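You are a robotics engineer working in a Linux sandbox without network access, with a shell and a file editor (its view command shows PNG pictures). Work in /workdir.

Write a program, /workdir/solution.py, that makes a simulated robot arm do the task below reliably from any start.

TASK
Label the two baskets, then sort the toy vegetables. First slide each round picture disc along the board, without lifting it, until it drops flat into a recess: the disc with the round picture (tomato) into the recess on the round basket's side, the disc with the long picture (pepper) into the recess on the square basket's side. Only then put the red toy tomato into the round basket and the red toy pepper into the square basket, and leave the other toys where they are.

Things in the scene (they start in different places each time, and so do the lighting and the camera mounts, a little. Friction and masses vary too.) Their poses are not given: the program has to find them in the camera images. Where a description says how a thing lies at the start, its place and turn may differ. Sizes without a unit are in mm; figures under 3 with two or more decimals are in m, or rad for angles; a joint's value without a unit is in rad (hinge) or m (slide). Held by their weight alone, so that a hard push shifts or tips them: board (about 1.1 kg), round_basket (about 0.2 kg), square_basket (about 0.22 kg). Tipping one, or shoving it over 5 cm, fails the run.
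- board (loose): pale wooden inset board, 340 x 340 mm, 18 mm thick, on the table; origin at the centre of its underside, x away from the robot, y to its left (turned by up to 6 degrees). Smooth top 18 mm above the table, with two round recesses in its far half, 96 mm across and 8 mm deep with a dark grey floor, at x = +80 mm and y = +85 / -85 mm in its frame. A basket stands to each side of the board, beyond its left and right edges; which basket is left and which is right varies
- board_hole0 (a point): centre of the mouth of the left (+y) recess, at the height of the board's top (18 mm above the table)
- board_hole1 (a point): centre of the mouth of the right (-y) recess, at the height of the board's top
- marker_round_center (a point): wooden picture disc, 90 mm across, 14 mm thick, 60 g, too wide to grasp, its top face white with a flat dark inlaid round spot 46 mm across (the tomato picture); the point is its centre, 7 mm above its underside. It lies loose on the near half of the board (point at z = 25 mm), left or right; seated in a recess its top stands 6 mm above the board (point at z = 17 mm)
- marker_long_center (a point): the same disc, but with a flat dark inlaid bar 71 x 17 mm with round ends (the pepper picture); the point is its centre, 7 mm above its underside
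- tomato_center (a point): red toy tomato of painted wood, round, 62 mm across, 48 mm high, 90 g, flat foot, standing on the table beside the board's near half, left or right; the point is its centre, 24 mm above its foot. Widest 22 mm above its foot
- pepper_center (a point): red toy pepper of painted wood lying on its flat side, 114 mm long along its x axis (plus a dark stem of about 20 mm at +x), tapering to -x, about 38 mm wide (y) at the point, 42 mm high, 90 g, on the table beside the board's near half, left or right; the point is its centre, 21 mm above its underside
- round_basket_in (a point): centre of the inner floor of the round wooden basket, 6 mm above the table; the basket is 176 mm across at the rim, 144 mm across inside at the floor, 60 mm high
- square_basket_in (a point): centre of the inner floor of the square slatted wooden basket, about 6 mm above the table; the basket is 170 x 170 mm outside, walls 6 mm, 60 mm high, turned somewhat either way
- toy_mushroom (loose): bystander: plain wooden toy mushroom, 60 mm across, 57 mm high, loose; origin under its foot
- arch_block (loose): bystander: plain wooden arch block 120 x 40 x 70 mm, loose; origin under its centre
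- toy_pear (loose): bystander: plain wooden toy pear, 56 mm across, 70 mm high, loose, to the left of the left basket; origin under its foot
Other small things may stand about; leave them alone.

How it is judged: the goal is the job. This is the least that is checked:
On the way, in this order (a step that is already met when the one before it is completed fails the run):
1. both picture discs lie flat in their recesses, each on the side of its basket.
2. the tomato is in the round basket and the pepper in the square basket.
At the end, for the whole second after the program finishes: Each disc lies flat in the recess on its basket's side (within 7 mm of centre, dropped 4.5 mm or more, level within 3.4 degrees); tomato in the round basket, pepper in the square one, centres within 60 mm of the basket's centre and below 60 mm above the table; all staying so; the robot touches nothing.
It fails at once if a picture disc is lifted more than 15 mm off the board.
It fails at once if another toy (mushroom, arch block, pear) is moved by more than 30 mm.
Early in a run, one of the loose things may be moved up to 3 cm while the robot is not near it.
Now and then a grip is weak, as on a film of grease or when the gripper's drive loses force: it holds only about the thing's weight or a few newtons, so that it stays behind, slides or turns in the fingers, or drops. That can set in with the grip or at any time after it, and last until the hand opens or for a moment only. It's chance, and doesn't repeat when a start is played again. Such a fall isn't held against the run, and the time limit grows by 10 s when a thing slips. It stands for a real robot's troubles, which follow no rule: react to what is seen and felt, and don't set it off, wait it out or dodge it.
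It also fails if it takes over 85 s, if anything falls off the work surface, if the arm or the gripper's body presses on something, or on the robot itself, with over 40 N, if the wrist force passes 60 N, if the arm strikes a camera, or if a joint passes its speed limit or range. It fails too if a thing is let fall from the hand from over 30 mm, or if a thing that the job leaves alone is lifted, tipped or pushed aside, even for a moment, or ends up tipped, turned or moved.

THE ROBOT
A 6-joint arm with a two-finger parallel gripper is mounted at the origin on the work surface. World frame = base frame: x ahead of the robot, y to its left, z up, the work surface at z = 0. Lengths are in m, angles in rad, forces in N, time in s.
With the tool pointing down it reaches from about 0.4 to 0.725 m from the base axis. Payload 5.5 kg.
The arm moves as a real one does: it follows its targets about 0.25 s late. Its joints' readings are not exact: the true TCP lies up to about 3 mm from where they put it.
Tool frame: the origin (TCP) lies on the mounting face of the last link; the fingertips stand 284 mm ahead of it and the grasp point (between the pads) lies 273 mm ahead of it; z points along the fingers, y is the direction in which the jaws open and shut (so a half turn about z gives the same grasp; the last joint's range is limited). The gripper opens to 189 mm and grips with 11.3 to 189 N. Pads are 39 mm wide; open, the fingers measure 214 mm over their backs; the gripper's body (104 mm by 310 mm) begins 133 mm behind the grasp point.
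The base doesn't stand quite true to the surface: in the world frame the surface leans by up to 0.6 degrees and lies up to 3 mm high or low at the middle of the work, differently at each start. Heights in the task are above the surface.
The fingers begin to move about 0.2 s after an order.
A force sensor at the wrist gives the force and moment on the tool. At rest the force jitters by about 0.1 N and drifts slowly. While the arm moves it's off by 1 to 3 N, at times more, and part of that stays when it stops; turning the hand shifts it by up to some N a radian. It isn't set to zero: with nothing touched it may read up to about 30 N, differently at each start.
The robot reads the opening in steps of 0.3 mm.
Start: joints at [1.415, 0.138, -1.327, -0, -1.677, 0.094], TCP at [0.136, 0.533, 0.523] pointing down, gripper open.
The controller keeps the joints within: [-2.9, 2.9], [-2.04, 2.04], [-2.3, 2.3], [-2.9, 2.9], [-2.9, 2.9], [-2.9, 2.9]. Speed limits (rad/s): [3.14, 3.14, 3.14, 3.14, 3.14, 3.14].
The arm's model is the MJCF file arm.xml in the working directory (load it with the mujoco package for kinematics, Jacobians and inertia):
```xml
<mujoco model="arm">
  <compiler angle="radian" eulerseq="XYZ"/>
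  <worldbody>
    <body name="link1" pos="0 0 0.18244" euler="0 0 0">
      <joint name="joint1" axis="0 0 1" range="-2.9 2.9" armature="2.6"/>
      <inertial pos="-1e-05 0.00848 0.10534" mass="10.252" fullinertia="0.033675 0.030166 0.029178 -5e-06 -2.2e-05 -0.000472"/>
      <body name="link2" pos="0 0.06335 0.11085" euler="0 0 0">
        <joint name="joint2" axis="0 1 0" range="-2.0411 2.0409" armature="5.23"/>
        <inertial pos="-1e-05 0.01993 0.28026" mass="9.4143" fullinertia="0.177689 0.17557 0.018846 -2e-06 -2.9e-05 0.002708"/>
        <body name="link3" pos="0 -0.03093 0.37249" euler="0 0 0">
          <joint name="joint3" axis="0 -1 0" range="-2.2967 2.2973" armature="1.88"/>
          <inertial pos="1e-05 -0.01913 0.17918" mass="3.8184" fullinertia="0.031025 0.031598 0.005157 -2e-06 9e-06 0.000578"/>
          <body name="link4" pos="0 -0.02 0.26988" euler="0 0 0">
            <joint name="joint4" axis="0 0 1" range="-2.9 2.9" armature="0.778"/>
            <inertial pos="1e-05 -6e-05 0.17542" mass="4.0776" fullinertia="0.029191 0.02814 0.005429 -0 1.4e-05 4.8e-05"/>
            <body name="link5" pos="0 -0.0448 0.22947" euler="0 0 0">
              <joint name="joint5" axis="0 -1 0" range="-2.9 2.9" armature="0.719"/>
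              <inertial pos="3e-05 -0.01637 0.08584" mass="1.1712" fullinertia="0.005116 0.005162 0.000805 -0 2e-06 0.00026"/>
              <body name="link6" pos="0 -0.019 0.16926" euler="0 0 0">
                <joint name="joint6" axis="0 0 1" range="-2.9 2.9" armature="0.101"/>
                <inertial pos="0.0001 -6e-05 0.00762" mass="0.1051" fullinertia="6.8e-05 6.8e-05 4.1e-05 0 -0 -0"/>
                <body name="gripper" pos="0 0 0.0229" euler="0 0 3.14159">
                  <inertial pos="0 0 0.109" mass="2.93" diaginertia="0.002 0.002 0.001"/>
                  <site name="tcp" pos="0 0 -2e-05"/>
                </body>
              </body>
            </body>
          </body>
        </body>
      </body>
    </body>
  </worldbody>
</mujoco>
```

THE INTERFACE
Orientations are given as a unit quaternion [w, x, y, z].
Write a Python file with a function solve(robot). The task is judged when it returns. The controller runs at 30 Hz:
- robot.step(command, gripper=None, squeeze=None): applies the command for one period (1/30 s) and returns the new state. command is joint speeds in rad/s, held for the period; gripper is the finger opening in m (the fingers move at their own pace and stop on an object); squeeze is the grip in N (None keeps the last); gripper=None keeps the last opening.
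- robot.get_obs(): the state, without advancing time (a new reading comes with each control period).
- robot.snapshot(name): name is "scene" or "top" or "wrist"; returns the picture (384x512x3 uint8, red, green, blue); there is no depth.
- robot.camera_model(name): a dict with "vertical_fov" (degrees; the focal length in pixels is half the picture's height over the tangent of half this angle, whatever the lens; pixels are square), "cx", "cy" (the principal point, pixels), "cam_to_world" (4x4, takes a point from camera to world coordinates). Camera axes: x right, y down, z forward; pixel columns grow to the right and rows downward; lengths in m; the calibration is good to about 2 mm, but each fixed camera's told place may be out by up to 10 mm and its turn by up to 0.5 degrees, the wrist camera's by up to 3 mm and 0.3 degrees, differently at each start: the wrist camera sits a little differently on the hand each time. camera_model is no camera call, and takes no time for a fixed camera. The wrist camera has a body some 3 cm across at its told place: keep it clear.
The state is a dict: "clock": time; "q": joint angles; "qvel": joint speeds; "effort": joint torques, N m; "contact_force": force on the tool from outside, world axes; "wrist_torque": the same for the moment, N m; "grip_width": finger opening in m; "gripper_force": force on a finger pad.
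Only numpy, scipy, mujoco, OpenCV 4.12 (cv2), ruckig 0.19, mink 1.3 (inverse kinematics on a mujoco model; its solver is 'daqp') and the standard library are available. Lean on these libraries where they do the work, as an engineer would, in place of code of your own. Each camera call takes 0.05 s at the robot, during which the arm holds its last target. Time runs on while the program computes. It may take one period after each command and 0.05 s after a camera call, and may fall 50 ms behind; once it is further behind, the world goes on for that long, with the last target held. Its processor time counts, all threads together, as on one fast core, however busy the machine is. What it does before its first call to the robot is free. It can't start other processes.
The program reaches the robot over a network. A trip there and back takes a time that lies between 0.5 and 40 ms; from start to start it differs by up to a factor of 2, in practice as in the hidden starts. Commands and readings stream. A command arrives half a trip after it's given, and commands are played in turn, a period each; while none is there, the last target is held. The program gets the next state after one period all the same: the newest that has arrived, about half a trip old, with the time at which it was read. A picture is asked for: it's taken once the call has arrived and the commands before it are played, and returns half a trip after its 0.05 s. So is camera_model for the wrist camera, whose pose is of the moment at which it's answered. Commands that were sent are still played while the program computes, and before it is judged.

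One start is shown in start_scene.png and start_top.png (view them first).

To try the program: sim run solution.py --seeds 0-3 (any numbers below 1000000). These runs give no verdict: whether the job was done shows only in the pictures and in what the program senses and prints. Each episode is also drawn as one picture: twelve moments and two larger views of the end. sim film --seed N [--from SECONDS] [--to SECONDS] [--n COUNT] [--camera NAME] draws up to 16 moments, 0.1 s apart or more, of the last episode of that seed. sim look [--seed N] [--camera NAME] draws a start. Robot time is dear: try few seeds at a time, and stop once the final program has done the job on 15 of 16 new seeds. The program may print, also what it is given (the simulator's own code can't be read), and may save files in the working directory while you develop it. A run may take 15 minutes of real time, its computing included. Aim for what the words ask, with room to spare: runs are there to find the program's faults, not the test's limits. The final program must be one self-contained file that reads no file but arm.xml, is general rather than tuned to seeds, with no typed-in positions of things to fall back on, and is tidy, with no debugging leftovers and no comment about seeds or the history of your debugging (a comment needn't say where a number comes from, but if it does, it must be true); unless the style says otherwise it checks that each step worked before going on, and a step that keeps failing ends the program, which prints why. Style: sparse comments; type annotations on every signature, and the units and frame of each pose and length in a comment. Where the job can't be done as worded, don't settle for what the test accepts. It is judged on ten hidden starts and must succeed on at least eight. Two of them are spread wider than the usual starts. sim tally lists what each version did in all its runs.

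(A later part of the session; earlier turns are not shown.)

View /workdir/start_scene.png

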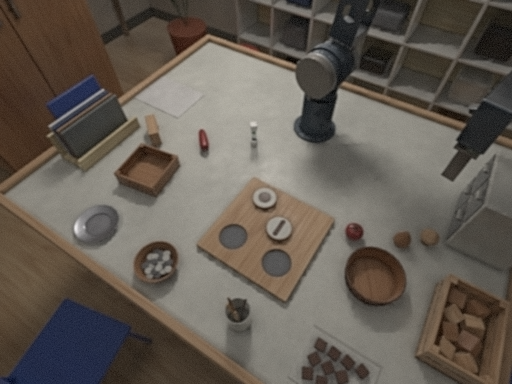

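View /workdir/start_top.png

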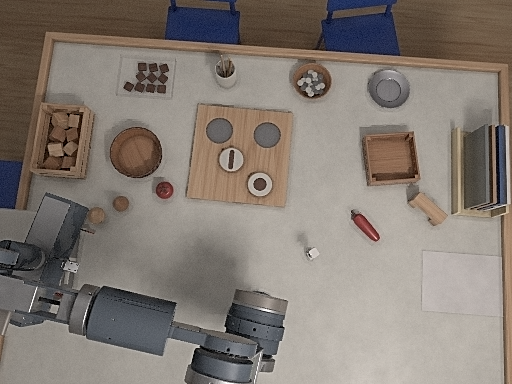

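```bash
cd /workdir; cat > solution.py <<'E'
"""Slide two picture discs into their recesses, then sort two toy vegetables into baskets.

Lengths are in m, angles in rad, forces in N and times in s. Points are in the world frame
unless a comment says otherwise. A flat pose is (x, y, yaw). A hand pose is (x, y, z, yaw) of
the point between the fingertips, with the tool pointing down and yaw the heading of its x axis.
"""
from __future__ import annotations

from dataclasses import dataclass
from typing import Any, Callable

import cv2
import mink
import mujoco
import numpy as np
import ruckig
from scipy.ndimage import gaussian_filter1d
from scipy.optimize import least_squares

Array = np.ndarray
Shape = Callable[[Array], Array]  # points in a thing's own frame -> signed distance to its outline, m

PERIOD = 1 / 30  # s
LEAD = 0.10  # s, feed-forward against the arm's lag
JOINT_SPEED = 2.0  # rad/s
JOINT_RANGE = np.array([2.85, 2.0, 2.27, 2.85, 2.85, 2.85])  # rad

# The hand, m in the tool frame.
TIP = 0.284
FINGER_HALF_WIDTH = 0.0195
FINGER_THICKNESS = 0.0135
BODY_HALF_SIZE = (0.052, 0.155)
CAMERA_AHEAD = 0.09

# The things, m; heights are above the table and HOLES is in the board's frame.
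BOARD_HALF = 0.17
BOARD_TOP = 0.018
HOLES = np.array([[0.08, 0.085], [0.08, -0.085]])
HOLE_RADIUS = 0.048
HOLE_DEPTH = 0.008
DISC_RADIUS = 0.045
DISC_THICKNESS = 0.014
BASKET_RIM = 0.06
BASKET_FLOOR = 0.006
TOY_WAIST = 0.022

# Pushing, m: the half-open fingers cradle the disc, whose centre is then CRADLE ahead of the hand.
PUSH_OPENING = 0.05
CRADLE = 0.055
LANDING_GAP = 0.012
PUSH_HEIGHT = 0.0065
SIGHTING_DISTANCE = 0.04

# Fingertip heights above the table, m.
SURVEY_HEIGHT = 0.29
TRAVEL_HEIGHT = 0.15
GRASP_HEIGHT = 0.011

SQUEEZE = 16.0  # N
EMPTY_WIDTH = 0.005  # m


class TaskError(Exception):
    """A step failed in a way that ends the job."""


def rotation(yaw: float) -> Array:
    return np.array([[np.cos(yaw), -np.sin(yaw)], [np.sin(yaw), np.cos(yaw)]])


def heading(yaw: float | Array) -> Array:
    return np.stack([np.cos(yaw), np.sin(yaw)], axis=-1)


def bearing(vector: Array) -> float:
    return float(np.arctan2(vector[1], vector[0]))


def length(vectors: Array) -> Array:
    return np.linalg.norm(vectors, axis=-1)


def nearest_turn(yaw: float, wanted: float, period: float) -> float:
    """The angle closest to `wanted` that equals `yaw` modulo `period`."""
    return wanted + (yaw - wanted + period / 2) % period - period / 2


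def to_world(pose: Array, points: Array) -> Array:
    return points @ rotation(pose[-1]).T + pose[:2]


def to_local(pose: Array, points: Array) -> Array:
    return (points - pose[:2]) @ rotation(pose[-1])


def grid(half: float, step: float) -> Array:
    """Square array of (x, y) points about the origin, m; x grows with the row."""
    count = round(half / step)
    axis = np.arange(-count, count + 1) * step
    return np.stack(np.meshgrid(axis, axis, indexing="ij"), axis=-1)


def board_outline(points: Array) -> Array:
    return np.abs(points).max(axis=-1) - BOARD_HALF


def board_shape(points: Array) -> Array:
    holes = np.minimum(length(points - HOLES[0]), length(points - HOLES[1])) - HOLE_RADIUS
    return np.maximum(board_outline(points), -holes)


def round_basket_shape(points: Array) -> Array:
    return length(points) - 0.088


def square_basket_shape(points: Array) -> Array:
    return np.abs(points).max(axis=-1) - 0.085


@dataclass(frozen=True)
class Kind:
    """A vegetable with its picture and its basket."""
    name: str
    size: tuple[float, float]  # length and width of the toy's red body, m
    picture: tuple[float, float]  # length and width of the dark inlay, m
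    basket: Shape
    basket_turns: tuple[float, ...]  # rad, the turns to search

    @property
    def is_round(self) -> bool:
        return self.size[0] == self.size[1]


KINDS = (
    Kind("tomato", (0.062, 0.062), (0.046, 0.046), round_basket_shape, (0.0,)),
    Kind("pepper", (0.114, 0.040), (0.071, 0.017), square_basket_shape,
         tuple(np.radians(np.arange(-45, 45, 5)))),
)


# ---------------------------------------------------------------- motion

class Arm:
    """Cartesian moves of the downward-pointing hand."""

    def __init__(self, robot: Any) -> None:
        self.robot = robot
        self.configuration = mink.Configuration(mujoco.MjModel.from_xml_path("arm.xml"))
        self.task = mink.FrameTask("tcp", "site", position_cost=1.0, orientation_cost=1.0)
        self.state = robot.get_obs()
        self.joints = np.array(self.state["q"])  # rad, as commanded
        self.target = self.measured()  # hand pose, as commanded
        self.opening: float | None = None  # m, as commanded
        self.emptied_at: Array | None = None  # (x, y) at which the fingers closed on nothing

    def tool_frame(self) -> Array:
        """4x4 tool-to-world transform by the joint readings, m."""
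        self.configuration.update(np.array(self.state["q"]))
        return self.configuration.get_transform_frame_to_world("tcp", "site").as_matrix()

    def measured(self) -> Array:
        """Hand pose by the joint readings."""
        frame = self.tool_frame()
        return np.append(frame[:3, 3] + TIP * frame[:3, 2], bearing(frame[:, 0]))

    def lift_force(self) -> float:
        return float(self.state["contact_force"][2])

    def inverse(self, pose: Array, seed: Array, iterations: int) -> Array:
        """Joint angles for a hand pose, starting from the angles `seed`."""
        frame = np.diag([1.0, -1.0, -1.0, 1.0])
        frame[:2, :2] = rotation(pose[3]) @ frame[:2, :2]
        frame[:3, 3] = pose[:3] + [0.0, 0.0, TIP]
        self.task.set_target(mink.SE3.from_matrix(frame))
        self.configuration.update(seed)
        for _ in range(iterations):
            step = mink.solve_ik(self.configuration, [self.task], 1.0, "daqp", damping=1e-6)
            self.configuration.integrate_inplace(step, 1.0)
        return self.configuration.q.copy()

    def step(self, pose: Array) -> None:
        """Command a hand pose for one period."""
        speeds = (self.inverse(pose, self.joints, 2) - self.joints) / PERIOD
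        speeds /= max(1.0, np.abs(speeds).max() / (1.3 * JOINT_SPEED))
        self.state = self.robot.step(speeds, gripper=self.opening, squeeze=SQUEEZE)
        self.joints = self.joints + speeds * PERIOD
        self.target = pose
        if self.emptied_at is None and self.state["grip_width"] < EMPTY_WIDTH:
            self.emptied_at = self.measured()[:2]

    def move(self, xy: Array, z: float, yaw: float, speed: float = 0.6, straight: bool = False) -> None:
        """Go to a hand pose at up to `speed` m/s, in an arc about the base unless `straight`."""
        start = self.target
        end = np.array([*xy, z, nearest_turn(yaw, bearing(xy), 2 * np.pi)])
        polar = np.array([[length(pose[:2]), bearing(pose)] for pose in (start, end)])

        def path(share: float) -> Array:
            pose = start + share * (end - start)
            if not straight:
                radius, angle = polar[0] + share * (polar[1] - polar[0])
                pose[:2] = radius * heading(angle)
            return pose

        poses = np.array([path(share) for share in np.linspace(0, 1, 7)])
        joints = [self.joints]
        for pose in poses[1:]:
            joints.append(self.inverse(pose, joints[-1], 3))
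        if (np.abs(joints) > JOINT_RANGE).any() or length(self.task.compute_error(self.configuration)) > 0.002:
            raise TaskError(f"the hand cannot reach {end.round(3)}")
        distance = max(length(np.diff(poses[:, :3], axis=0)).sum(), 1e-4)
        turn = max(np.abs(np.diff(joints, axis=0)).max() * (len(poses) - 1), 1e-4)

        limits = ruckig.InputParameter(1)
        limits.current_position, limits.target_position = [0.0], [1.0]
        limits.max_velocity = [min(speed / distance, JOINT_SPEED / turn)]
        limits.max_acceleration = [min(1.5 / distance, 5.0 / turn)]
        limits.max_jerk = [6 * limits.max_acceleration[0]]
        profile = ruckig.Trajectory(1)
        ruckig.Ruckig(1).calculate(limits, profile)
        for time in np.arange(PERIOD, profile.duration + PERIOD, PERIOD):
            share, rate, _ = profile.at_time(min(time, profile.duration))
            self.step(path(min(share[0] + LEAD * rate[0], 1.0)))

    def move_to_height(self, z: float, speed: float = 0.4) -> None:
        self.move(self.target[:2], z, self.target[3], speed)

    def wait(self, duration: float) -> None:
        for _ in range(round(duration / PERIOD)):
            self.step(self.target)

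    def settle(self, tolerance: float = 0.001) -> None:
        """Wait, for up to a second, until the hand is within `tolerance` m of its target."""
        for _ in range(30):
            error = self.measured() - self.target
            error[3] = 0.15 * nearest_turn(error[3], 0.0, 2 * np.pi)
            if length(error) < tolerance:
                return
            self.step(self.target)

    def feel_down(self, lowest: float, speed: float) -> float | None:
        """Lower the hand until it touches and ease off; the fingertip z at the touch, if any."""
        self.settle()
        forces = []
        for _ in range(4):
            self.step(self.target)
            forces.append(self.lift_force())
        while self.measured()[2] > lowest and self.target[2] > lowest - 0.01:
            self.step(self.target - [0.0, 0.0, speed * PERIOD, 0.0])
            if self.lift_force() - np.mean(forces) > 3.0:
                touch = float(self.measured()[2])
                for z in (touch + 0.003, touch + 0.003, touch + 0.001):
                    self.step(np.array([*self.target[:2], z, self.target[3]]))
                return touch
        return None

    def work_fingers(self, opening: float) -> float:
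        """Order an opening and wait for the fingers to stop; the opening reached, m."""
        self.opening = opening
        self.wait(0.3)
        widths = []
        for _ in range(45):
            self.step(self.target)
            widths.append(self.state["grip_width"])
            if len(widths) > 3 and np.ptp(widths[-4:]) < 0.001:
                break
        return float(widths[-1])


# ---------------------------------------------------------------- vision

class View:
    """One picture as colour features that can be read at points of the world."""

    def __init__(self, image: Array, model: dict[str, Any]) -> None:
        self.frame = np.array(model["cam_to_world"])  # camera to world, m
        self.focal = image.shape[0] / 2 / np.tan(np.radians(model["vertical_fov"]) / 2)
        self.principal = np.array([model["cx"], model["cy"]])
        self.visible = np.ones(image.shape[:2], np.float32)
        red, green, blue = cv2.split(np.log(cv2.GaussianBlur(image.astype(np.float32), (0, 0), 0.7) + 6))
        grey = (np.abs(red - blue - 0.08) < 0.16) & (green > np.log(80))
        red_green, green_blue = (c - np.median(c[grey]) for c in (red - green, green - blue))
        self.blue = blue
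        self.warmth = red_green + green_blue
        self.wood = np.clip((self.warmth - 0.18) / 0.06, -1, 1)
        self.red = np.minimum(red_green - 0.2, red_green - 2 * green_blue - 0.12)  # positive on red paint

    def project(self, points: Array) -> Array:
        """Pixels (column, row) of world points (x, y, z)."""
        local = (points - self.frame[:3, 3]) @ self.frame[:3, :3]
        return self.focal * local[..., :2] / local[..., 2:] + self.principal

    def hide_hand(self, tool: Array, opening: float) -> None:
        """Mark what the hand covers as unseen; `tool` is the 4x4 tool-to-world transform."""
        # Boxes as (half size in x, inner y, outer y, near z, far z), m in the tool frame.
        boxes = [(0.023, side * (opening / 2 - 0.004), side * (opening / 2 + thickness), near, far)
                 for side in (-1, 1) for thickness, near, far in ((0.018, 0.22, TIP), (0.028, 0.16, 0.23))]
        boxes.append((0.026, -0.2, 0.2, 0.11, 0.162))
        for half, inner, outer, near, far in boxes:
            corners = np.array([[x, y, z] for x in (-half, half) for y in (inner, outer) for z in (near, far)])
            pixels = self.project(corners @ tool[:3, :3].T + tool[:3, 3])
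            cv2.fillConvexPoly(self.visible, cv2.convexHull(pixels.astype(np.int32)), 0.0)

    def read(self, feature: Array, points: Array, z: float) -> Array:
        """A feature's values at a 2-D array of (x, y) points at height z; NaN where unseen."""
        pixels = self.project(np.dstack([points, np.full(points.shape[:2], z)])).astype(np.float32)
        values = cv2.remap(feature, pixels, None, cv2.INTER_LINEAR, borderMode=cv2.BORDER_REPLICATE)
        values[cv2.remap(self.visible, pixels, None, cv2.INTER_NEAREST) == 0] = np.nan
        return values


def match_wood(view: View, shape: Shape, size: float, turns: tuple[float, ...], centre: Array,
               reach: float, z: float, step: float) -> tuple[Array, float]:
    """Flat pose and agreement (up to 1) of a wooden shape of radius `size` within `reach` of `centre`."""
    points, local = grid(size + reach, step) + centre, grid(size, step)
    wood = view.read(view.wood, points, z)
    wood[view.read(view.red, points, z) > 0] = np.nan
    wood = np.nan_to_num(wood)
    best_pose, best_score, best_agreement = np.append(centre, 0.0), -np.inf, 0.0
    for turn in turns:
        distance = shape(local @ rotation(turn))
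        template = np.where(np.abs(distance) < 0.016, -np.clip(distance / step, -1, 1), 0.15 * (distance < 0))
        scores = cv2.matchTemplate(wood, template.astype(np.float32), cv2.TM_CCORR)
        _, score, _, (column, row) = cv2.minMaxLoc(scores)
        if score > best_score:
            seen = wood[row:row + len(local), column:column + len(local)] != 0
            best_pose = np.append(points[row, column] - local[0, 0], turn)
            best_score, best_agreement = score, score / max(np.abs(template[seen]).sum(), 1.0)
    return best_pose, float(best_agreement)


def fit_edges(view: View, feature: Array, points: Array, normals: Array, modes: Array,
              z: float) -> Array | None:
    """Amounts of `modes` (motions along the normals) that bring an outline onto a feature's falling edge."""
    offsets = np.arange(-0.008, 0.008, 0.00025)
    profiles = view.read(feature, points[:, None] + offsets[None, :, None] * normals[:, None], z)
    falls = -gaussian_filter1d(np.nan_to_num(profiles), 2.5, axis=1, order=1, mode="nearest")
    good = np.isfinite(profiles).all(axis=1) & (falls.max(axis=1) > 0.008)
    if good.sum() < max(12, 0.3 * len(points)):
        return None
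    found = offsets[falls[good].argmax(axis=1)]
    fit = least_squares(lambda amounts: modes[good] @ amounts - found, np.zeros(modes.shape[1]),
                        jac=lambda _: modes[good].copy(), loss="cauchy", f_scale=0.0007)
    return fit.x if np.median(np.abs(fit.fun)) < 0.0015 else None


def fit_circle(view: View, feature: Array, centre: Array, radius: float, z: float,
               disc: Array | None = None) -> Array | None:
    """(x, y, radius) of a circular edge near the one given, leaving out the part under a `disc` (x, y)."""
    circle = np.append(centre, radius)
    for _ in range(2):
        normals = heading(np.linspace(0, 2 * np.pi, 90, endpoint=False))
        if disc is not None:
            normals = normals[length(circle[:2] + circle[2] * normals - disc) > DISC_RADIUS + 0.012]
        change = fit_edges(view, feature, circle[:2] + circle[2] * normals, normals,
                           np.column_stack([normals, np.ones(len(normals))]), z)
        if change is None:
            return None
        circle = circle + change
    return circle


def find_board(view: View, guess: Array, reach: float, z: float) -> Array:
    """Flat pose of the board, whose top is at height z, within `reach` of `guess` (x, y)."""
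    turns = tuple(np.radians(np.arange(-12, 13, 2)))
    pose, agreement = match_wood(view, board_shape, 0.22, turns, guess, reach, z, 0.004)
    if agreement < 0.4:
        raise TaskError("the board is not to be seen")
    sides = np.repeat(heading(np.arange(4) * np.pi / 2), 25, axis=0)
    along = np.tile(np.linspace(-0.155, 0.155, 25), 4)[:, None] * (sides @ rotation(np.pi / 2))
    spokes = heading(np.linspace(0, 2 * np.pi, 30, endpoint=False))
    points = np.vstack([BOARD_HALF * sides + along, *(hole + HOLE_RADIUS * spokes for hole in HOLES)])
    normals = np.vstack([sides, -spokes, -spokes])
    turning = points[:, 0] * normals[:, 1] - points[:, 1] * normals[:, 0]
    scaling = (points * normals).sum(axis=1)
    normals = normals @ rotation(pose[2]).T
    modes = np.column_stack([normals, turning, scaling, np.ones(len(points))])
    change = fit_edges(view, view.warmth, to_world(pose, points), normals, modes, z)
    return pose if change is None else pose + change[:3]


def find_disc(view: View, kind: Kind, guess: Array, reach: float, z: float) -> Array | None:
    """(x, y, radius) of the white face, at height z, of a picture disc within `reach` of `guess`."""
    step, size = 0.002, 0.052
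    points, local = grid(size + reach, step) + guess, grid(size, step)
    blue = view.read(view.blue, points, z)
    if np.isnan(blue).all():
        return None
    blue = np.nan_to_num(blue - np.nanmedian(blue))
    half_bar, half_width = (kind.picture[0] - kind.picture[1]) / 2, kind.picture[1] / 2
    best, centre = 0.6, None
    for turn in np.arange(0, np.pi, np.pi if kind.is_round else np.pi / 18):
        along, across = np.moveaxis(np.abs(local @ rotation(turn)), -1, 0)
        inlay = np.hypot(np.maximum(along - half_bar, 0), across) < half_width
        template = np.where(inlay, -1.0, length(local) < DISC_RADIUS - 0.002).astype(np.float32)
        _, score, _, (column, row) = cv2.minMaxLoc(cv2.matchTemplate(blue, template, cv2.TM_CCOEFF_NORMED))
        if score > best:
            best, centre = score, points[row, column] - local[0, 0]
    return None if centre is None else fit_circle(view, view.blue, centre, DISC_RADIUS - 0.002, z)


def find_toy(view: View, kind: Kind, guess: Array, reach: float, z: float,
             step: float) -> tuple[Array, Array] | None:
    """Flat pose and outline points of the red patch near `guess`, at height z, that is most like the toy."""
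    points = grid(reach, step) + guess
    red = (view.read(view.red, points, z) > 0).astype(np.uint8)
    red = cv2.morphologyEx(red, cv2.MORPH_OPEN, np.ones((2 * round(0.001 / step) + 1,) * 2, np.uint8))
    red = cv2.morphologyEx(red, cv2.MORPH_CLOSE, np.ones((2 * round(0.003 / step) + 1,) * 2, np.uint8))
    best, found = 0.35, None
    for contour in cv2.findContours(red, cv2.RETR_EXTERNAL, cv2.CHAIN_APPROX_SIMPLE)[0]:
        hull = cv2.convexHull(contour)
        moments = cv2.moments(hull)
        if moments["m00"] * step ** 2 < 0.001:
            continue
        yaw = 0.5 * np.arctan2(2 * moments["mu11"], moments["mu02"] - moments["mu20"])
        outline = points[hull[:, 0, 1], hull[:, 0, 0]]
        local = outline @ rotation(yaw)
        misfit = np.abs(np.log((np.ptp(local, axis=0) + step) / kind.size)).max()
        if misfit < best:
            centre = rotation(yaw) @ (local.min(axis=0) + local.max(axis=0)) / 2
            best, found = misfit, (np.append(centre, yaw), outline)
    return found


def find_baskets(view: View, board: Array) -> tuple[list[Array], list[int]]:
    """Flat pose of each kind's basket, and the index of the recess on its side."""
    matches = [[match_wood(view, kind.basket, 0.14, kind.basket_turns,
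                           to_world(board, np.array([0.0, side * 0.41])), 0.19, 0.04, 0.004)
                for side in (1, -1)] for kind in KINDS]
    sides = max(([0, 1], [1, 0]), key=lambda order: matches[0][order[0]][1] + matches[1][order[1]][1])
    poses, agreements = zip(*(matches[index][side] for index, side in enumerate(sides)))
    if min(agreements) < 0.4:
        raise TaskError("the two baskets are not to be seen")
    return list(poses), sides


# ---------------------------------------------------------------- planning

def push_clearance(start: Array, end: Array, other: Array, avoid: Array) -> Array:
    """Least clearance, m, of straight pushes past the other disc and the recesses `avoid` (board frame)."""
    travel = length(end - start)
    ahead = (end - start) / np.maximum(travel, 1e-6)[:, None]
    left = ahead @ rotation(np.pi / 2).T

    def passing(point: Array) -> Array:
        along, across = ((point - start) * ahead).sum(axis=1), ((point - start) * left).sum(axis=1)
        return np.where(along > 0, np.hypot(np.maximum(along - travel, 0), across), np.inf)

    rear, half_span = CRADLE + LANDING_GAP + FINGER_HALF_WIDTH, PUSH_OPENING / 2 + FINGER_THICKNESS
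    along, across = ((other - start) * ahead).sum(axis=1), np.abs(((other - start) * left).sum(axis=1))
    along -= np.clip(along, -rear, travel - CRADLE + FINGER_HALF_WIDTH)
    fingers = np.hypot(along, np.maximum(across - half_span, 0)) - DISC_RADIUS
    side_edge = BOARD_HALF + 0.012 - np.abs(start[:, 1] - rear * ahead[:, 1]) - half_span * np.abs(left[:, 1])
    clearance = np.min([passing(other) - 2 * DISC_RADIUS, fingers, side_edge,
                        *(passing(hole) - HOLE_RADIUS - 0.005 for hole in avoid)], axis=0)
    wrist_allows = ahead[:, 0] > np.cos(2.3)
    return np.where(wrist_allows, clearance, -np.inf)


def plan_push(discs: Array, holes: Array, seated: list[bool]) -> tuple[int, Array, bool]:
    """First push of a shortest sequence that seats both discs: (disc, goal, goal is its recess); board frame."""
    stops = grid(0.105, 0.015).reshape(-1, 2)
    stops = stops[length(stops[:, None] - HOLES).min(axis=1) > SIGHTING_DISTANCE + 0.03]
    for margin, detours in [(margin, count) for margin in (0.010, 0.002) for count in range(4)]:
        # Each row is a sequence so far: disc places, discs seated, cost, first push (disc, x, y, final).
        places, done, cost, first = discs[None], np.array([seated]), np.zeros(1), None
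        for remaining in range(seated.count(False) + detours, 0, -1):
            options = []
            for disc, final in ((0, True), (1, True), (0, False), (1, False)):
                goals = holes[disc][None] if final else stops
                rows = np.flatnonzero(~done[:, disc] & (final | ((~done).sum(axis=1) < remaining)))
                rows, end = np.repeat(rows, len(goals)), np.tile(goals, (len(rows), 1))
                start = places[rows, disc]
                clearance = push_clearance(start, end, places[rows, 1 - disc], holes[[1 - disc]] if final else holes)
                fits = (clearance >= margin) & (final | (length(end - start) > 0.025))
                rows, start, end, clearance = rows[fits], start[fits], end[fits], clearance[fits]
                travel = length(end - start)
                ahead = (end - start) / travel[:, None]
                overhang = end[:, 0] - CRADLE * ahead[:, 0] + np.abs(ahead) @ BODY_HALF_SIZE - BOARD_HALF
                price = travel + 10 * np.maximum(0.025 - clearance, 0) + 3 * np.maximum(overhang, 0)
                new_places, new_done = places[rows], done[rows]
                new_places[:, disc], new_done[:, disc] = end, final
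                push = np.column_stack([np.full(len(rows), disc), end, np.full(len(rows), final)])
                options.append((new_places, new_done, cost[rows] + price, push if first is None else first[rows]))
            columns = [np.concatenate(column) for column in zip(*options)]
            keep = np.argsort(columns[2])[:20000 if remaining <= 3 else 400]
            places, done, cost, first = (column[keep] for column in columns)
        if len(first):
            return int(first[0, 0]), first[0, 1:3], bool(first[0, 3])
    raise TaskError("there is no way to slide the discs past each other")


@dataclass
class Grasp:
    xy: Array  # hand position, m
    yaw: float  # rad
    opening: float  # m, before closing
    clearance: float  # m, of the fingers on their way down
    tight_spot: Array  # (x, y) at which the fingers come closest to another thing, m


def plan_grasp(kind: Kind, toy: Array, outline: Array, points: Array, blocked: Array) -> Grasp:
    """The grasp with most room for the fingers; `blocked` marks the obstacles on the grid `points`."""
    step = points[1, 0, 0] - points[0, 0, 0]
    body = np.zeros(blocked.shape, np.uint8)
    cv2.fillConvexPoly(body, np.rint((outline - points[0, 0]) / step).astype(np.int32)[:, ::-1].copy(), 1)
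    to_toy = cv2.distanceTransform(1 - body, cv2.DIST_L2, 5) * step
    blocked = cv2.morphologyEx((blocked & (to_toy > 0.004)).astype(np.uint8), cv2.MORPH_OPEN, np.ones((5, 5), np.uint8))
    to_others = cv2.distanceTransform(1 - blocked, cv2.DIST_L2, 5) * step

    outward = bearing(toy)
    if kind.is_round:
        stances = [(outward + turn, 0.0) for turn in np.radians(np.arange(-90, 90, 10))]
    else:
        stances = [(nearest_turn(toy[2], outward, np.pi), shift) for shift in np.linspace(-0.024, 0.024, 9)]
    footprint = np.array([[x, y] for x in np.linspace(-FINGER_HALF_WIDTH, FINGER_HALF_WIDTH, 11)
                          for y in np.linspace(0, FINGER_THICKNESS, 4)])
    best, best_score = None, -np.inf
    for yaw, shift in stances:
        xy = toy[:2] + shift * heading(yaw)
        width = np.ptp((outline @ rotation(yaw))[:, 1])
        for opening in width + np.arange(0.002, 0.028, 0.002):
            finger = footprint + [0.0, opening / 2]
            fingers = to_world(np.append(xy, yaw), np.vstack([finger, finger * [1, -1]]))
            cells = tuple(np.rint((fingers - points[0, 0]) / step).astype(int).T)
            room = to_others[cells].min()
            clearance = min(room, to_toy[cells].min())
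            score = (min(clearance, 0.012) + 0.1 * min(room, 0.03) - 0.01 * (to_others[cells] == 0).mean()
                     - 0.1 * abs(shift) - 0.001 * abs(yaw - outward))
            if score > best_score:
                best, best_score = Grasp(xy, yaw, opening, clearance, fingers[to_others[cells].argmin()]), score
    return best


# ---------------------------------------------------------------- the job

class Job:
    def __init__(self, robot: Any) -> None:
        self.robot = robot
        self.arm = Arm(robot)
        self.home = self.arm.target.copy()  # hand pose that leaves the top camera's view free
        self.table = 0.0  # z of the table at the board, m
        self.camera_shift = np.zeros(2)  # correction to the wrist camera's place, m along and left of the hand
        self.face_radius = DISC_RADIUS  # m, a disc's white face as the wrist camera measures it while pushing
        self.top_shift = np.zeros(2)  # correction to (x, y) found by the top camera, m

        view = self.top_view()
        self.board = find_board(view, np.array([0.6, 0.0]), 0.25, BOARD_TOP)  # flat pose
        self.baskets, sides = find_baskets(view, self.board)  # flat poses
        self.holes = HOLES[sides]  # each disc's recess, board frame
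        self.first_view = view

    def top_view(self) -> View:
        return View(self.robot.snapshot("top"), self.robot.camera_model("top"))

    def wrist_view(self) -> View:
        self.arm.settle()
        view = View(self.robot.snapshot("wrist"), self.robot.camera_model("wrist"))
        view.frame[:2, 3] += rotation(self.arm.target[3]) @ self.camera_shift
        view.hide_hand(self.arm.tool_frame(), self.arm.state["grip_width"])
        return view

    def look_down(self, xy: Array, height: float, yaw: float) -> View:
        """A wrist picture from straight above (x, y), with the fingertips `height` above the table."""
        self.arm.move(xy - CAMERA_AHEAD * heading(yaw), self.table + height, yaw)
        return self.wrist_view()

    def run(self) -> None:
        self.seat_discs()
        for index in range(len(KINDS)):
            self.sort_toy(index)

    def survey(self) -> Array:
        """Update the board's pose; the discs' (x, y) in the board's frame."""
        top = self.table + BOARD_TOP
        for _ in range(3):
            view = self.look_down(to_world(self.board, np.array([-0.01, 0.0])), SURVEY_HEIGHT, self.board[2])
            self.board = find_board(view, self.board[:2], 0.07, top)
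            discs = [find_disc(view, kind, self.board[:2], 0.15, top + DISC_THICKNESS - HOLE_DEPTH / 2)
                     for kind in KINDS]
            if all(disc is not None for disc in discs):
                return to_local(self.board, np.array(discs)[:, :2])
        raise TaskError("the two picture discs are not to be seen on the board")

    def touch_board(self, discs: Array) -> None:
        """Find the table's height by touching a free spot of the board; `discs` is in the board's frame."""
        spots = grid(0.12, 0.01).reshape(-1, 2)
        tips = spots[:, None] + [[0.0, PUSH_OPENING / 2 + 0.006], [0.0, -PUSH_OPENING / 2 - 0.006]]
        to_discs = length(tips[:, :, None] - discs).min(axis=(1, 2)) - DISC_RADIUS - FINGER_HALF_WIDTH
        on_solid = -board_shape(tips).min(axis=1)
        spot = spots[np.argmax(np.minimum(np.minimum(to_discs, on_solid + 0.02), 0.04) - 0.1 * length(spots))]
        self.arm.move(to_world(self.board, spot), BOARD_TOP + 0.04, self.board[2])
        self.arm.move_to_height(BOARD_TOP + 0.008)
        touch = self.arm.feel_down(BOARD_TOP - 0.01, 0.007)
        if touch is None:
            raise TaskError("the fingers did not feel the board")
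        self.table = touch - BOARD_TOP
        self.arm.move_to_height(touch + 0.04)

    def seat_discs(self) -> None:
        self.arm.opening = PUSH_OPENING
        seen_from_top = self.board[:2]
        discs = self.survey()
        self.top_shift = self.board[:2] - seen_from_top
        self.baskets = [basket + [*self.top_shift, 0.0] for basket in self.baskets]
        self.touch_board(discs)
        seated = [False, False]
        for _ in range(8):
            index, goal, final = plan_push(discs, self.holes, seated)
            seated[index] = self.push(KINDS[index], to_world(self.board, discs[index]),
                                      to_world(self.board, goal), final)
            self.arm.move_to_height(self.table + BOARD_TOP + 0.04)
            discs = self.survey()
            seated = [flat and bool(off < 0.007) for flat, off in zip(seated, length(discs - self.holes))]
            if all(seated):
                return
        raise TaskError("the discs would not drop flat into their recesses")

    def push(self, kind: Kind, start: Array, goal: Array, final: bool) -> bool:
        """Slide a disc from `start` to `goal` (x, y); whether it then lies flat in its recess."""
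        arm, top = self.arm, self.table + BOARD_TOP
        yaw = bearing(goal - start)
        ahead = heading(yaw)

        def slide_to(centre: Array, speed: float) -> None:
            arm.move(centre - CRADLE * ahead, top + PUSH_HEIGHT, yaw, speed, straight=True)

        arm.move(start - (CRADLE + LANDING_GAP) * ahead, top + 0.035, yaw)
        disc = find_disc(self.wrist_view(), kind, start, 0.02, top + DISC_THICKNESS)
        if disc is None or length(disc[:2] - start) > 0.01:
            print(f"The {kind.name} disc has moved; looking again.")
            return False
        slide_to(disc[:2] - LANDING_GAP * ahead, 0.15)
        arm.settle(0.003)
        if not final:
            slide_to(goal, 0.12)
            slide_to(goal - 0.005 * ahead, 0.12)
            arm.settle(0.003)
            return False

        if length(goal - start) > SIGHTING_DISTANCE + 0.015:
            slide_to(goal - SIGHTING_DISTANCE * ahead, 0.12)
            goal = self.sight_recess(kind, goal)
        slide_to(goal + 0.001 * ahead, 0.05)
        slide_to(goal - 0.004 * ahead, 0.05)
        disc = find_disc(self.wrist_view(), kind, goal, 0.02, top + DISC_THICKNESS - HOLE_DEPTH)
        # A face that is still above its seated height looks too large.
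        flat = disc is not None and length(disc[:2] - goal) < 0.005 and disc[2] < 1.01 * self.face_radius
        if not flat:
            print(f"The {kind.name} disc is not flat in its recess yet.")
        return bool(flat)

    def sight_recess(self, kind: Kind, guess: Array) -> Array:
        """Calibrate the wrist camera on the cradled disc; the (x, y) of the recess just ahead of it."""
        view, top = self.wrist_view(), self.table + BOARD_TOP
        hand = self.arm.measured()
        cradled = to_world(hand, np.array([CRADLE, 0.0]))
        disc = find_disc(view, kind, cradled, 0.02, top + DISC_THICKNESS)
        if disc is None or length(disc[:2] - cradled) > 0.01:
            return guess
        hole = fit_circle(view, -view.warmth, guess, HOLE_RADIUS, top - HOLE_DEPTH / 2, disc[:2])
        error = cradled - disc[:2]
        self.camera_shift = self.camera_shift + error @ rotation(hand[3])
        self.face_radius = disc[2]
        return (guess if hole is None else hole[:2]) + error

    def support(self, xy: Array) -> tuple[float, Callable[[Array], Array]]:
        """The z of what a toy at (x, y) lies on, and a test for the points at which that is free floor."""
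        if board_outline(to_local(self.board, xy)) < 0:
            return self.table + BOARD_TOP, lambda points: board_outline(to_local(self.board, points)) < 0.01
        for kind, basket in zip(KINDS, self.baskets):
            if kind.basket(to_local(basket, xy)) < 0:
                return self.table + BASKET_FLOOR, lambda points: kind.basket(to_local(basket, points)) < -0.014
        return self.table, lambda points: np.zeros(points.shape[:-1], bool)

    def spot_toy(self, kind: Kind, view: View) -> Array | None:
        """Rough flat pose of a toy in a top camera picture."""
        found = find_toy(view, kind, self.board[:2], 0.65, TOY_WAIST, 0.003)
        return None if found is None else found[0] + [*self.top_shift, 0.0]

    def inspect_toy(self, kind: Kind, guess: Array, may_roll: bool) -> tuple[Array, Grasp] | None:
        """A toy's flat pose and a grasp for it, from close above the flat pose `guess`."""
        over, toy, result = guess[:2], guess, None
        for _ in range(6):
            outward = bearing(toy)
            yaw = outward if kind.is_round else nearest_turn(toy[2], outward, np.pi)
            view = self.look_down(over, TRAVEL_HEIGHT, yaw)
            floor, is_floor = self.support(toy[:2])
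            found = find_toy(view, kind, toy[:2], 0.25, floor + TOY_WAIST, 0.001)
            if found is None:
                return None
            moved = length(found[0][:2] - toy[:2])
            toy, outline = found
            if length(toy[:2] - over) > 0.045 or (may_roll and moved > 0.003):
                over = toy[:2]
                self.arm.wait(0.3)
                continue
            points = grid(0.12, 0.001) + toy[:2]
            blocked = (view.read(view.wood, points, floor + 0.04) > 0) & ~is_floor(points)
            blocked &= ~(view.read(cv2.dilate(view.red, np.ones((7, 7))), points, floor + 0.04) > 0) | \
                (length(points - toy[:2]) > kind.size[0] / 2 + 0.008)
            grasp = plan_grasp(kind, toy, outline, points, blocked)
            if grasp.clearance > 0.009 or result is not None:
                return toy, grasp
            # A narrow gap shows its true width only from straight above.
            over, result = grasp.tight_spot, (toy, grasp)
        return result

    def pick(self, kind: Kind, grasp: Grasp) -> bool:
        """Grasp a toy and lift it to travel height; whether it came along."""
        arm, floor = self.arm, self.support(grasp.xy)[0]
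        arm.opening = grasp.opening
        arm.move(grasp.xy, self.table + 0.095, grasp.yaw)
        arm.settle(0.002)
        if grasp.clearance > 0.0035:
            arm.move_to_height(floor + GRASP_HEIGHT, 0.2)
        else:
            arm.move_to_height(self.table + 0.078)
            if arm.feel_down(floor + GRASP_HEIGHT + 0.004, 0.015) is not None:
                arm.move_to_height(self.table + TRAVEL_HEIGHT)
                return False
        arm.settle(0.004)
        arm.emptied_at = None
        arm.work_fingers(0.0)
        arm.move_to_height(self.table + TRAVEL_HEIGHT, 0.25)
        return arm.emptied_at is None

    def place(self, index: int, offset: Array) -> bool:
        """Set the held toy, whose centre is at `offset` (m, along and left of the hand), down in its basket."""
        arm, kind, basket = self.arm, KINDS[index], self.baskets[index]

        def stance() -> tuple[Array, float]:
            outward = bearing(basket)
            yaw = outward if kind.is_round else nearest_turn(basket[2] + np.pi / 4, outward, np.pi / 2)
            return basket[:2] - rotation(yaw) @ offset, yaw

        xy, yaw = stance()
        arm.move(xy - 0.05 * heading(yaw), self.table + TRAVEL_HEIGHT, yaw, 0.5)
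        for _ in range(3):
            basket, agreement = match_wood(self.wrist_view(), kind.basket, 0.14, kind.basket_turns, basket[:2],
                                           0.07, self.table + BASKET_RIM, 0.002)
            if agreement > 0.5:
                break
            basket = self.baskets[index]
            arm.move_to_height(arm.target[2] + 0.04)
        else:
            raise TaskError(f"the {kind.name}'s basket is not where it was seen")
        self.baskets[index] = basket
        if arm.emptied_at is not None:
            return False
        xy, new_yaw = stance()
        resting = self.table + BASKET_FLOOR + GRASP_HEIGHT
        arm.move(xy, self.table + 0.11, nearest_turn(new_yaw, yaw, np.pi / 2))
        arm.move_to_height(resting + 0.012, 0.2)
        if arm.emptied_at is None:
            arm.feel_down(resting - 0.008, 0.011)
        arm.work_fingers(max(arm.state["grip_width"], kind.size[1]) + 0.016)
        arm.move_to_height(self.table + 0.11)
        return True

    def sort_toy(self, index: int) -> None:
        arm, kind = self.arm, KINDS[index]
        guess, handled = self.spot_toy(kind, self.first_view), False
        for _ in range(6):
            if guess is None:
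                arm.move(self.home[:2], self.home[2], self.home[3])
                arm.settle(0.01)
                guess = self.spot_toy(kind, self.top_view())
            if guess is None:
                continue
            arm.opening = kind.size[1] + 0.02
            seen = self.inspect_toy(kind, guess, may_roll=handled)
            if seen is None:
                guess = None
                continue
            toy, grasp = seen
            if length(toy[:2] - self.baskets[index][:2]) < 0.05:
                return
            offset = to_local(np.append(grasp.xy, grasp.yaw), toy[:2])
            handled = not (self.pick(kind, grasp) and self.place(index, offset))
            if handled:
                print(f"The {kind.name} did not come along; looking for it.")
                guess = toy if arm.emptied_at is None else np.append(arm.emptied_at, toy[2])
            else:
                guess = np.append(self.baskets[index][:2], arm.target[3])
        raise TaskError(f"the {kind.name} could not be put into its basket")


def solve(robot: Any) -> None:
    try:
        Job(robot).run()
    except TaskError as error:
        print(f"Stopped: {error}.")
    else:
        print("Both discs are seated and both vegetables are in their baskets.")
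E
cat > dev/t1.py <<'E'
import sys,time;sys.path.insert(0,'/workdir')
from u import *
import solution as s
D=pickle.load(open('p0.pkl','rb'));cm=D['top'][1]
ims=[];lay=[]
for k in range(48):
    im=cv2.imread(f'tops/{k}.png');t=time.process_time();v=s.View(im[...,::-1],cm)
    b=s.find_board(v,np.array([.6,0]),.25,.018);B,sides=s.find_baskets(v,b)
    ag=[[round(s.match_wood(v,kind.basket,.14,kind.basket_turns,s.to_world(b,np.array([0,sd*.41])),.19,.04,.004)[1],2) for sd in (1,-1)] for kind in s.KINDS]
    T=[s.find_toy(v,kind,b[:2],.65,.022,.003) for kind in s.KINDS]
    ds=[s.find_disc(v,kind,b[:2],.15,.03) for kind in s.KINDS]
    pl=None
    if all(d is not None for d in ds):
        dl=s.to_local(b,np.array(ds)[:,:2]);lay.append(dl)
    print(k,b.round(2),sides,ag,[s.to_local(b,x[:2]).round(2) for x in B],[None if x is None else (np.ptp(x[1]@s.rotation(x[0][2]),axis=0)*1e3).round() for x in T],(dl*1e3).round().ravel() if all(d is not None for d in ds) else None,round(time.process_time()-t,2))
    for p,c in [(b,(0,0,0)),(B[0],(255,0,0)),(B[1],(0,255,0))]+[(x[0],(255,255,0)) for x in T if x]:
        cv2.circle(im,tuple(proj(cm,np.array([*p[:2],.03])).astype(int)),4,c,-1)
    ims.append(cv2.resize(im[60:280,60:470],None,fx=.65,fy=.65))
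cv2.imwrite('/tmp/a.png',np.vstack([np.hstack(ims[i:i+6]) for i in range(0,48,6)]))
pickle.dump(lay,open('lay.pkl','wb'))
E
cd dev; python t1.py
```

View /tmp/a.png

```text
0 [ 0.59 -0.01 -0.1 ] [0, 1] [[0.89, 0.42], [0.68, 0.7]] [array([0.  , 0.34]), array([ 0.  , -0.38])] [array([62., 58.]), array([120.,  43.])] [ -5. -54. -94.  89.] 0.21
1 [0.59 0.1  0.1 ] [0, 1] [[0.96, 0.55], [0.66, 0.89]] [array([-0.08,  0.3 ]), array([-0.14, -0.39])] [array([59., 57.]), array([115.,  38.])] [-98. -36. -32.  74.] 0.2
2 [ 0.57 -0.01 -0.04] [0, 1] [[0.93, 0.48], [0.67, 0.79]] [array([0.02, 0.34]), array([ 0.08, -0.3 ])] [array([61., 58.]), array([123.,  42.])] [-53. -88. -64.  52.] 0.19
3 [ 0.59 -0.1  -0.03] [1, 0] [[0.5, 0.94], [0.81, 0.65]] [array([-0.07, -0.36]), array([0.08, 0.31])] [array([60., 58.]), array([116.,  42.])] [-37. -70. -64.  51.] 0.17
4 [ 0.58  0.05 -0.17] [1, 0] [[0.5, 0.95], [0.82, 0.66]] [array([ 0.02, -0.47]), array([-0.11,  0.35])] [array([60., 58.]), array([120.,  42.])] [-50. -75. -38.  60.] 0.17
5 [0.54 0.12 0.  ] [1, 0] [[0.52, 0.95], [0.84, 0.66]] [array([ 0.02, -0.4 ]), array([-0.  ,  0.32])] [array([62., 59.]), array([118.,  42.])] [-80.  78. -73. -78.] 0.15
6 [ 0.53 -0.03 -0.07] [0, 1] [[0.93, 0.46], [0.68, 0.78]] [array([0.03, 0.46]), array([ 0.04, -0.32])] [array([57., 55.]), array([114.,  38.])] [-88.  80. -11. -29.] 0.17
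7 [ 0.56 -0.02 -0.14] [0, 1] [[0.91, 0.53], [0.67, 0.84]] [array([-0.04,  0.37]), array([-0.01, -0.44])] [array([62., 59.]), array([121.,  41.])] [-75. -81. -70.  80.] 0.16
8 [ 0.53 -0.02  0.07] [0, 1] [[0.89, 0.48], [0.67, 0.8]] [array([0.15, 0.3 ]), array([ 0.01, -0.43])] [array([62., 60.]), array([119.,  43.])] [-45.  85. -97. -50.] 0.16
9 [0.56 0.04 0.07] [1, 0] [[0.47, 0.95], [0.74, 0.67]] [array([-0.06, -0.45]), array([-0.03,  0.44])] [array([62., 59.]), array([121.,  41.])] [-10.  90. -60. -18.] 0.17
10 [ 0.6  -0.09 -0.14] [1, 0] [[0.48, 0.94], [0.79, 0.67]] [array([-0.02, -0.3 ]), array([0.02, 0.38])] [array([60., 57.]), array([116.,  38.])] [-85. -92. -38.  54.] 0.16
11 [ 0.56 -0.13 -0.14] [1, 0] [[0.48, 0.94], [0.74, 0.66]] [array([ 0.03, -0.3 ]), array([-0.03,  0.5 ])] [array([63., 57.]), array([117.,  40.])] [-98. 106. -76. -76.] 0.17
12 [ 0.54  0.04 -0.03] [1, 0] [[0.49, 0.94], [0.77, 0.65]] [array([-0.  , -0.44]), array([-0.06,  0.32])] [array([63., 61.]), array([119.,  44.])] [-66. -91.   4.  46.] 0.18
13 [ 0.54 -0.05 -0.07] [0, 1] [[0.94, 0.54], [0.65, 0.85]] [array([0.03, 0.31]), array([ 0.07, -0.33])] [array([58., 56.]), array([114.,  40.])] [-80. -59. -73.  72.] 0.16
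14 [0.6  0.11 0.03] [0, 1] [[0.89, 0.57], [0.67, 0.91]] [array([-0.05,  0.38]), array([-0.13, -0.39])] [array([59., 58.]), array([119.,  42.])] [-14.  24. -90. -68.] 0.17
15 [ 0.53 -0.08 -0.14] [0, 1] [[0.94, 0.54], [0.65, 0.85]] [array([-0.04,  0.46]), array([ 0.03, -0.37])] [array([58., 56.]), array([114.,  40.])] [-52. 102.   3. -55.] 0.19
16 [ 0.54  0.03 -0.1 ] [0, 1] [[0.94, 0.45], [0.68, 0.78]] [array([-0.05,  0.29]), array([ 0.02, -0.36])] [array([61., 58.]), array([119.,  41.])] [-64. -90. -14.  35.] 0.2
17 [ 0.55 -0.02 -0.07] [1, 0] [[0.56, 0.93], [0.86, 0.64]] [array([-0.01, -0.37]), array([0.04, 0.36])] [array([55., 54.]), array([114.,  40.])] [   7.   26.  -74. -111.] 0.19
18 [ 0.52 -0.08 -0.14] [1, 0] [[0.57, 0.91], [0.9, 0.66]] [array([ 0.03, -0.44]), array([0.02, 0.32])] [array([60., 58.]), array([114.,  41.])] [-46.  97. -61. -82.] 0.2
19 [ 0.54  0.03 -0.1 ] [0, 1] [[0.93, 0.55], [0.66, 0.9]] [array([0.01, 0.35]), array([-0.02, -0.35])] [array([59., 58.]), array([110.,  38.])] [-54.  82. -84. -36.] 0.17
20 [ 0.54 -0.1  -0.03] [0, 1] [[0.91, 0.6], [0.67, 0.84]] [array([0.06, 0.44]), array([-0.03, -0.32])] [array([61., 59.]), array([108.,  36.])] [  19.  -14.  -95. -104.] 0.16
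21 [ 0.57 -0.02  0.03] [0, 1] [[0.9, 0.46], [0.63, 0.74]] [array([-0.03,  0.34]), array([ 0.03, -0.38])] [array([58., 58.]), array([115.,  38.])] [-73. 112. -72. -80.] 0.16
22 [ 0.53 -0.11 -0.03] [1, 0] [[0.5, 0.9], [0.75, 0.67]] [array([ 0.04, -0.3 ]), array([0.04, 0.5 ])] [array([61., 58.]), array([121.,  46.])] [ -32.   69.  -64. -106.] 0.16
23 [ 0.54 -0.1  -0.14] [0, 1] [[0.93, 0.53], [0.66, 0.84]] [array([0.02, 0.38]), array([ 0.06, -0.32])] [array([60., 58.]), array([117.,  42.])] [-54. -96. -28.  37.] 0.16
24 [ 0.58  0.02 -0.03] [1, 0] [[0.46, 0.94], [0.76, 0.67]] [array([ 0.01, -0.39]), array([-0.05,  0.35])] [array([60., 59.]), array([119.,  43.])] [-101.  -37.  -16.   58.] 0.15
25 [ 0.59 -0.09 -0.03] [1, 0] [[0.57, 0.87], [0.89, 0.58]] [array([-0.04, -0.37]), array([-0.02,  0.39])] [array([57., 52.]), array([112.,  38.])] [ -29.  -94. -105.   83.] 0.16
26 [0.51 0.   0.  ] [0, 1] [[0.94, 0.52], [0.67, 0.86]] [array([0.04, 0.35]), array([ 0.09, -0.32])] [array([59., 55.]), array([121.,  39.])] [-54.  37. -46. -91.] 0.18
27 [ 0.6   0.02 -0.07] [1, 0] [[0.49, 0.95], [0.79, 0.66]] [array([-0.04, -0.3 ]), array([-0.06,  0.32])] [array([60., 59.]), array([119.,  45.])] [-19. -68. -58.  93.] 0.2
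28 [ 0.57 -0.   -0.17] [1, 0] [[0.46, 0.96], [0.73, 0.66]] [array([-0.05, -0.31]), array([-0.07,  0.4 ])] [array([60., 57.]), array([118.,  41.])] [-57. -60. -98.  60.] 0.19
29 [ 0.54 -0.08 -0.14] [1, 0] [[0.44, 0.91], [0.69, 0.67]] [array([ 0.01, -0.4 ]), array([0.03, 0.46])] [array([62., 60.]), array([120.,  44.])] [-106. -102.  -66.   58.] 0.2
30 [ 0.51 -0.09  0.  ] [1, 0] [[0.48, 0.9], [0.75, 0.67]] [array([ 0.03, -0.38]), array([0.09, 0.39])] [array([59., 59.]), array([117.,  40.])] [-79.  78.  11.  -9.] 0.19
31 [ 0.49 -0.05  0.03] [1, 0] [[0.58, 0.95], [0.9, 0.67]] [array([ 0.09, -0.29]), array([0.03, 0.36])] [array([62., 59.]), array([117.,  45.])] [-81. -95. -47. 105.] 0.19
32 [ 0.53 -0.05 -0.03] [0, 1] [[0.92, 0.49], [0.67, 0.75]] [array([-0.01,  0.3 ]), array([ 0.06, -0.41])] [array([62., 62.]), array([119.,  44.])] [-47.  40. -57. -78.] 0.17
33 [ 0.6  -0.11 -0.1 ] [0, 1] [[0.87, 0.38], [0.68, 0.63]] [array([-0.1,  0.5]), array([-0.03, -0.32])] [array([62., 61.]), array([121.,  43.])] [-31. -93. -45.  85.] 0.17
34 [ 0.53 -0.1   0.03] [1, 0] [[0.57, 0.96], [0.87, 0.63]] [array([-0.07, -0.33]), array([0.01, 0.48])] [array([58., 55.]), array([113.,  39.])] [-81. 109. -73. -62.] 0.16
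35 [0.54 0.07 0.07] [0, 1] [[0.9, 0.48], [0.67, 0.8]] [array([0.07, 0.32]), array([-0.06, -0.55])] [array([57., 55.]), array([111.,  34.])] [-75. 103. -42. -70.] 0.16
36 [0.58 0.12 0.07] [1, 0] [[0.44, 0.95], [0.72, 0.66]] [array([-0.06, -0.47]), array([-0.04,  0.33])] [array([60., 58.]), array([119.,  41.])] [ 21.  12. -95.  46.] 0.19
37 [0.56 0.07 0.03] [0, 1] [[0.91, 0.49], [0.68, 0.74]] [array([-0.02,  0.3 ]), array([-0.03, -0.45])] [array([62., 58.]), array([115.,  40.])] [ -77. -100.  -72.   34.] 0.19
38 [ 0.59 -0.14  0.  ] [1, 0] [[0.51, 0.92], [0.81, 0.63]] [array([-0.04, -0.34]), array([-0.08,  0.45])] [array([59., 58.]), array([113.,  38.])] [-66. 104. -52. -89.] 0.19
39 [0.5  0.05 0.  ] [1, 0] [[0.45, 0.94], [0.76, 0.65]] [array([ 0.01, -0.48]), array([0.11, 0.31])] [array([59., 60.]), array([119.,  42.])] [  2.  42. -61. -58.] 0.19
40 [ 0.57 -0.1  -0.1 ] [1, 0] [[0.57, 0.92], [0.89, 0.66]] [array([ 0.  , -0.39]), array([-0.05,  0.45])] [array([59., 58.]), array([113.,  38.])] [-31.  97. -78. -23.] 0.21
41 [ 0.55 -0.02  0.03] [1, 0] [[0.49, 0.75], [0.74, 0.53]] [array([-0.01, -0.39]), array([0.08, 0.37])] [array([58., 57.]), array([121.,  43.])] [-42.  60. -81. -64.] 0.21
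42 [0.56 0.02 0.1 ] [1, 0] [[0.44, 0.86], [0.74, 0.59]] [array([-0.06, -0.35]), array([0.09, 0.35])] [array([59., 55.]), array([112.,  41.])] [-68. -77. -54.  51.] 0.21
43 [ 0.54 -0.01  0.03] [1, 0] [[0.48, 0.91], [0.8, 0.67]] [array([-0.07, -0.31]), array([-0.03,  0.35])] [array([64., 61.]), array([122.,  44.])] [-44. -76. -41.  62.] 0.17
44 [0.51 0.02 0.1 ] [1, 0] [[0.51, 0.92], [0.83, 0.67]] [array([-0.02, -0.46]), array([0.09, 0.32])] [array([61., 61.]), array([116.,  42.])] [-16.  -2. -86.  97.] 0.15
45 [0.53 0.06 0.  ] [0, 1] [[0.88, 0.44], [0.69, 0.71]] [array([0.07, 0.31]), array([ 0.04, -0.48])] [array([61., 59.]), array([119.,  43.])] [-87.  94. -54. -21.] 0.15
46 [ 0.59 -0.09  0.  ] [1, 0] [[0.53, 0.93], [0.84, 0.64]] [array([-0.06, -0.38]), array([-0.03,  0.39])] [array([61., 57.]), array([114.,  38.])] [-53. -51. -75.  85.] 0.17
47 [ 0.59  0.01 -0.07] [1, 0] [[0.49, 0.88], [0.75, 0.67]] [array([-0. , -0.4]), array([0.02, 0.34])] [array([64., 61.]), array([128.,  46.])] [-68. -51. -47.  95.] 0.19
```

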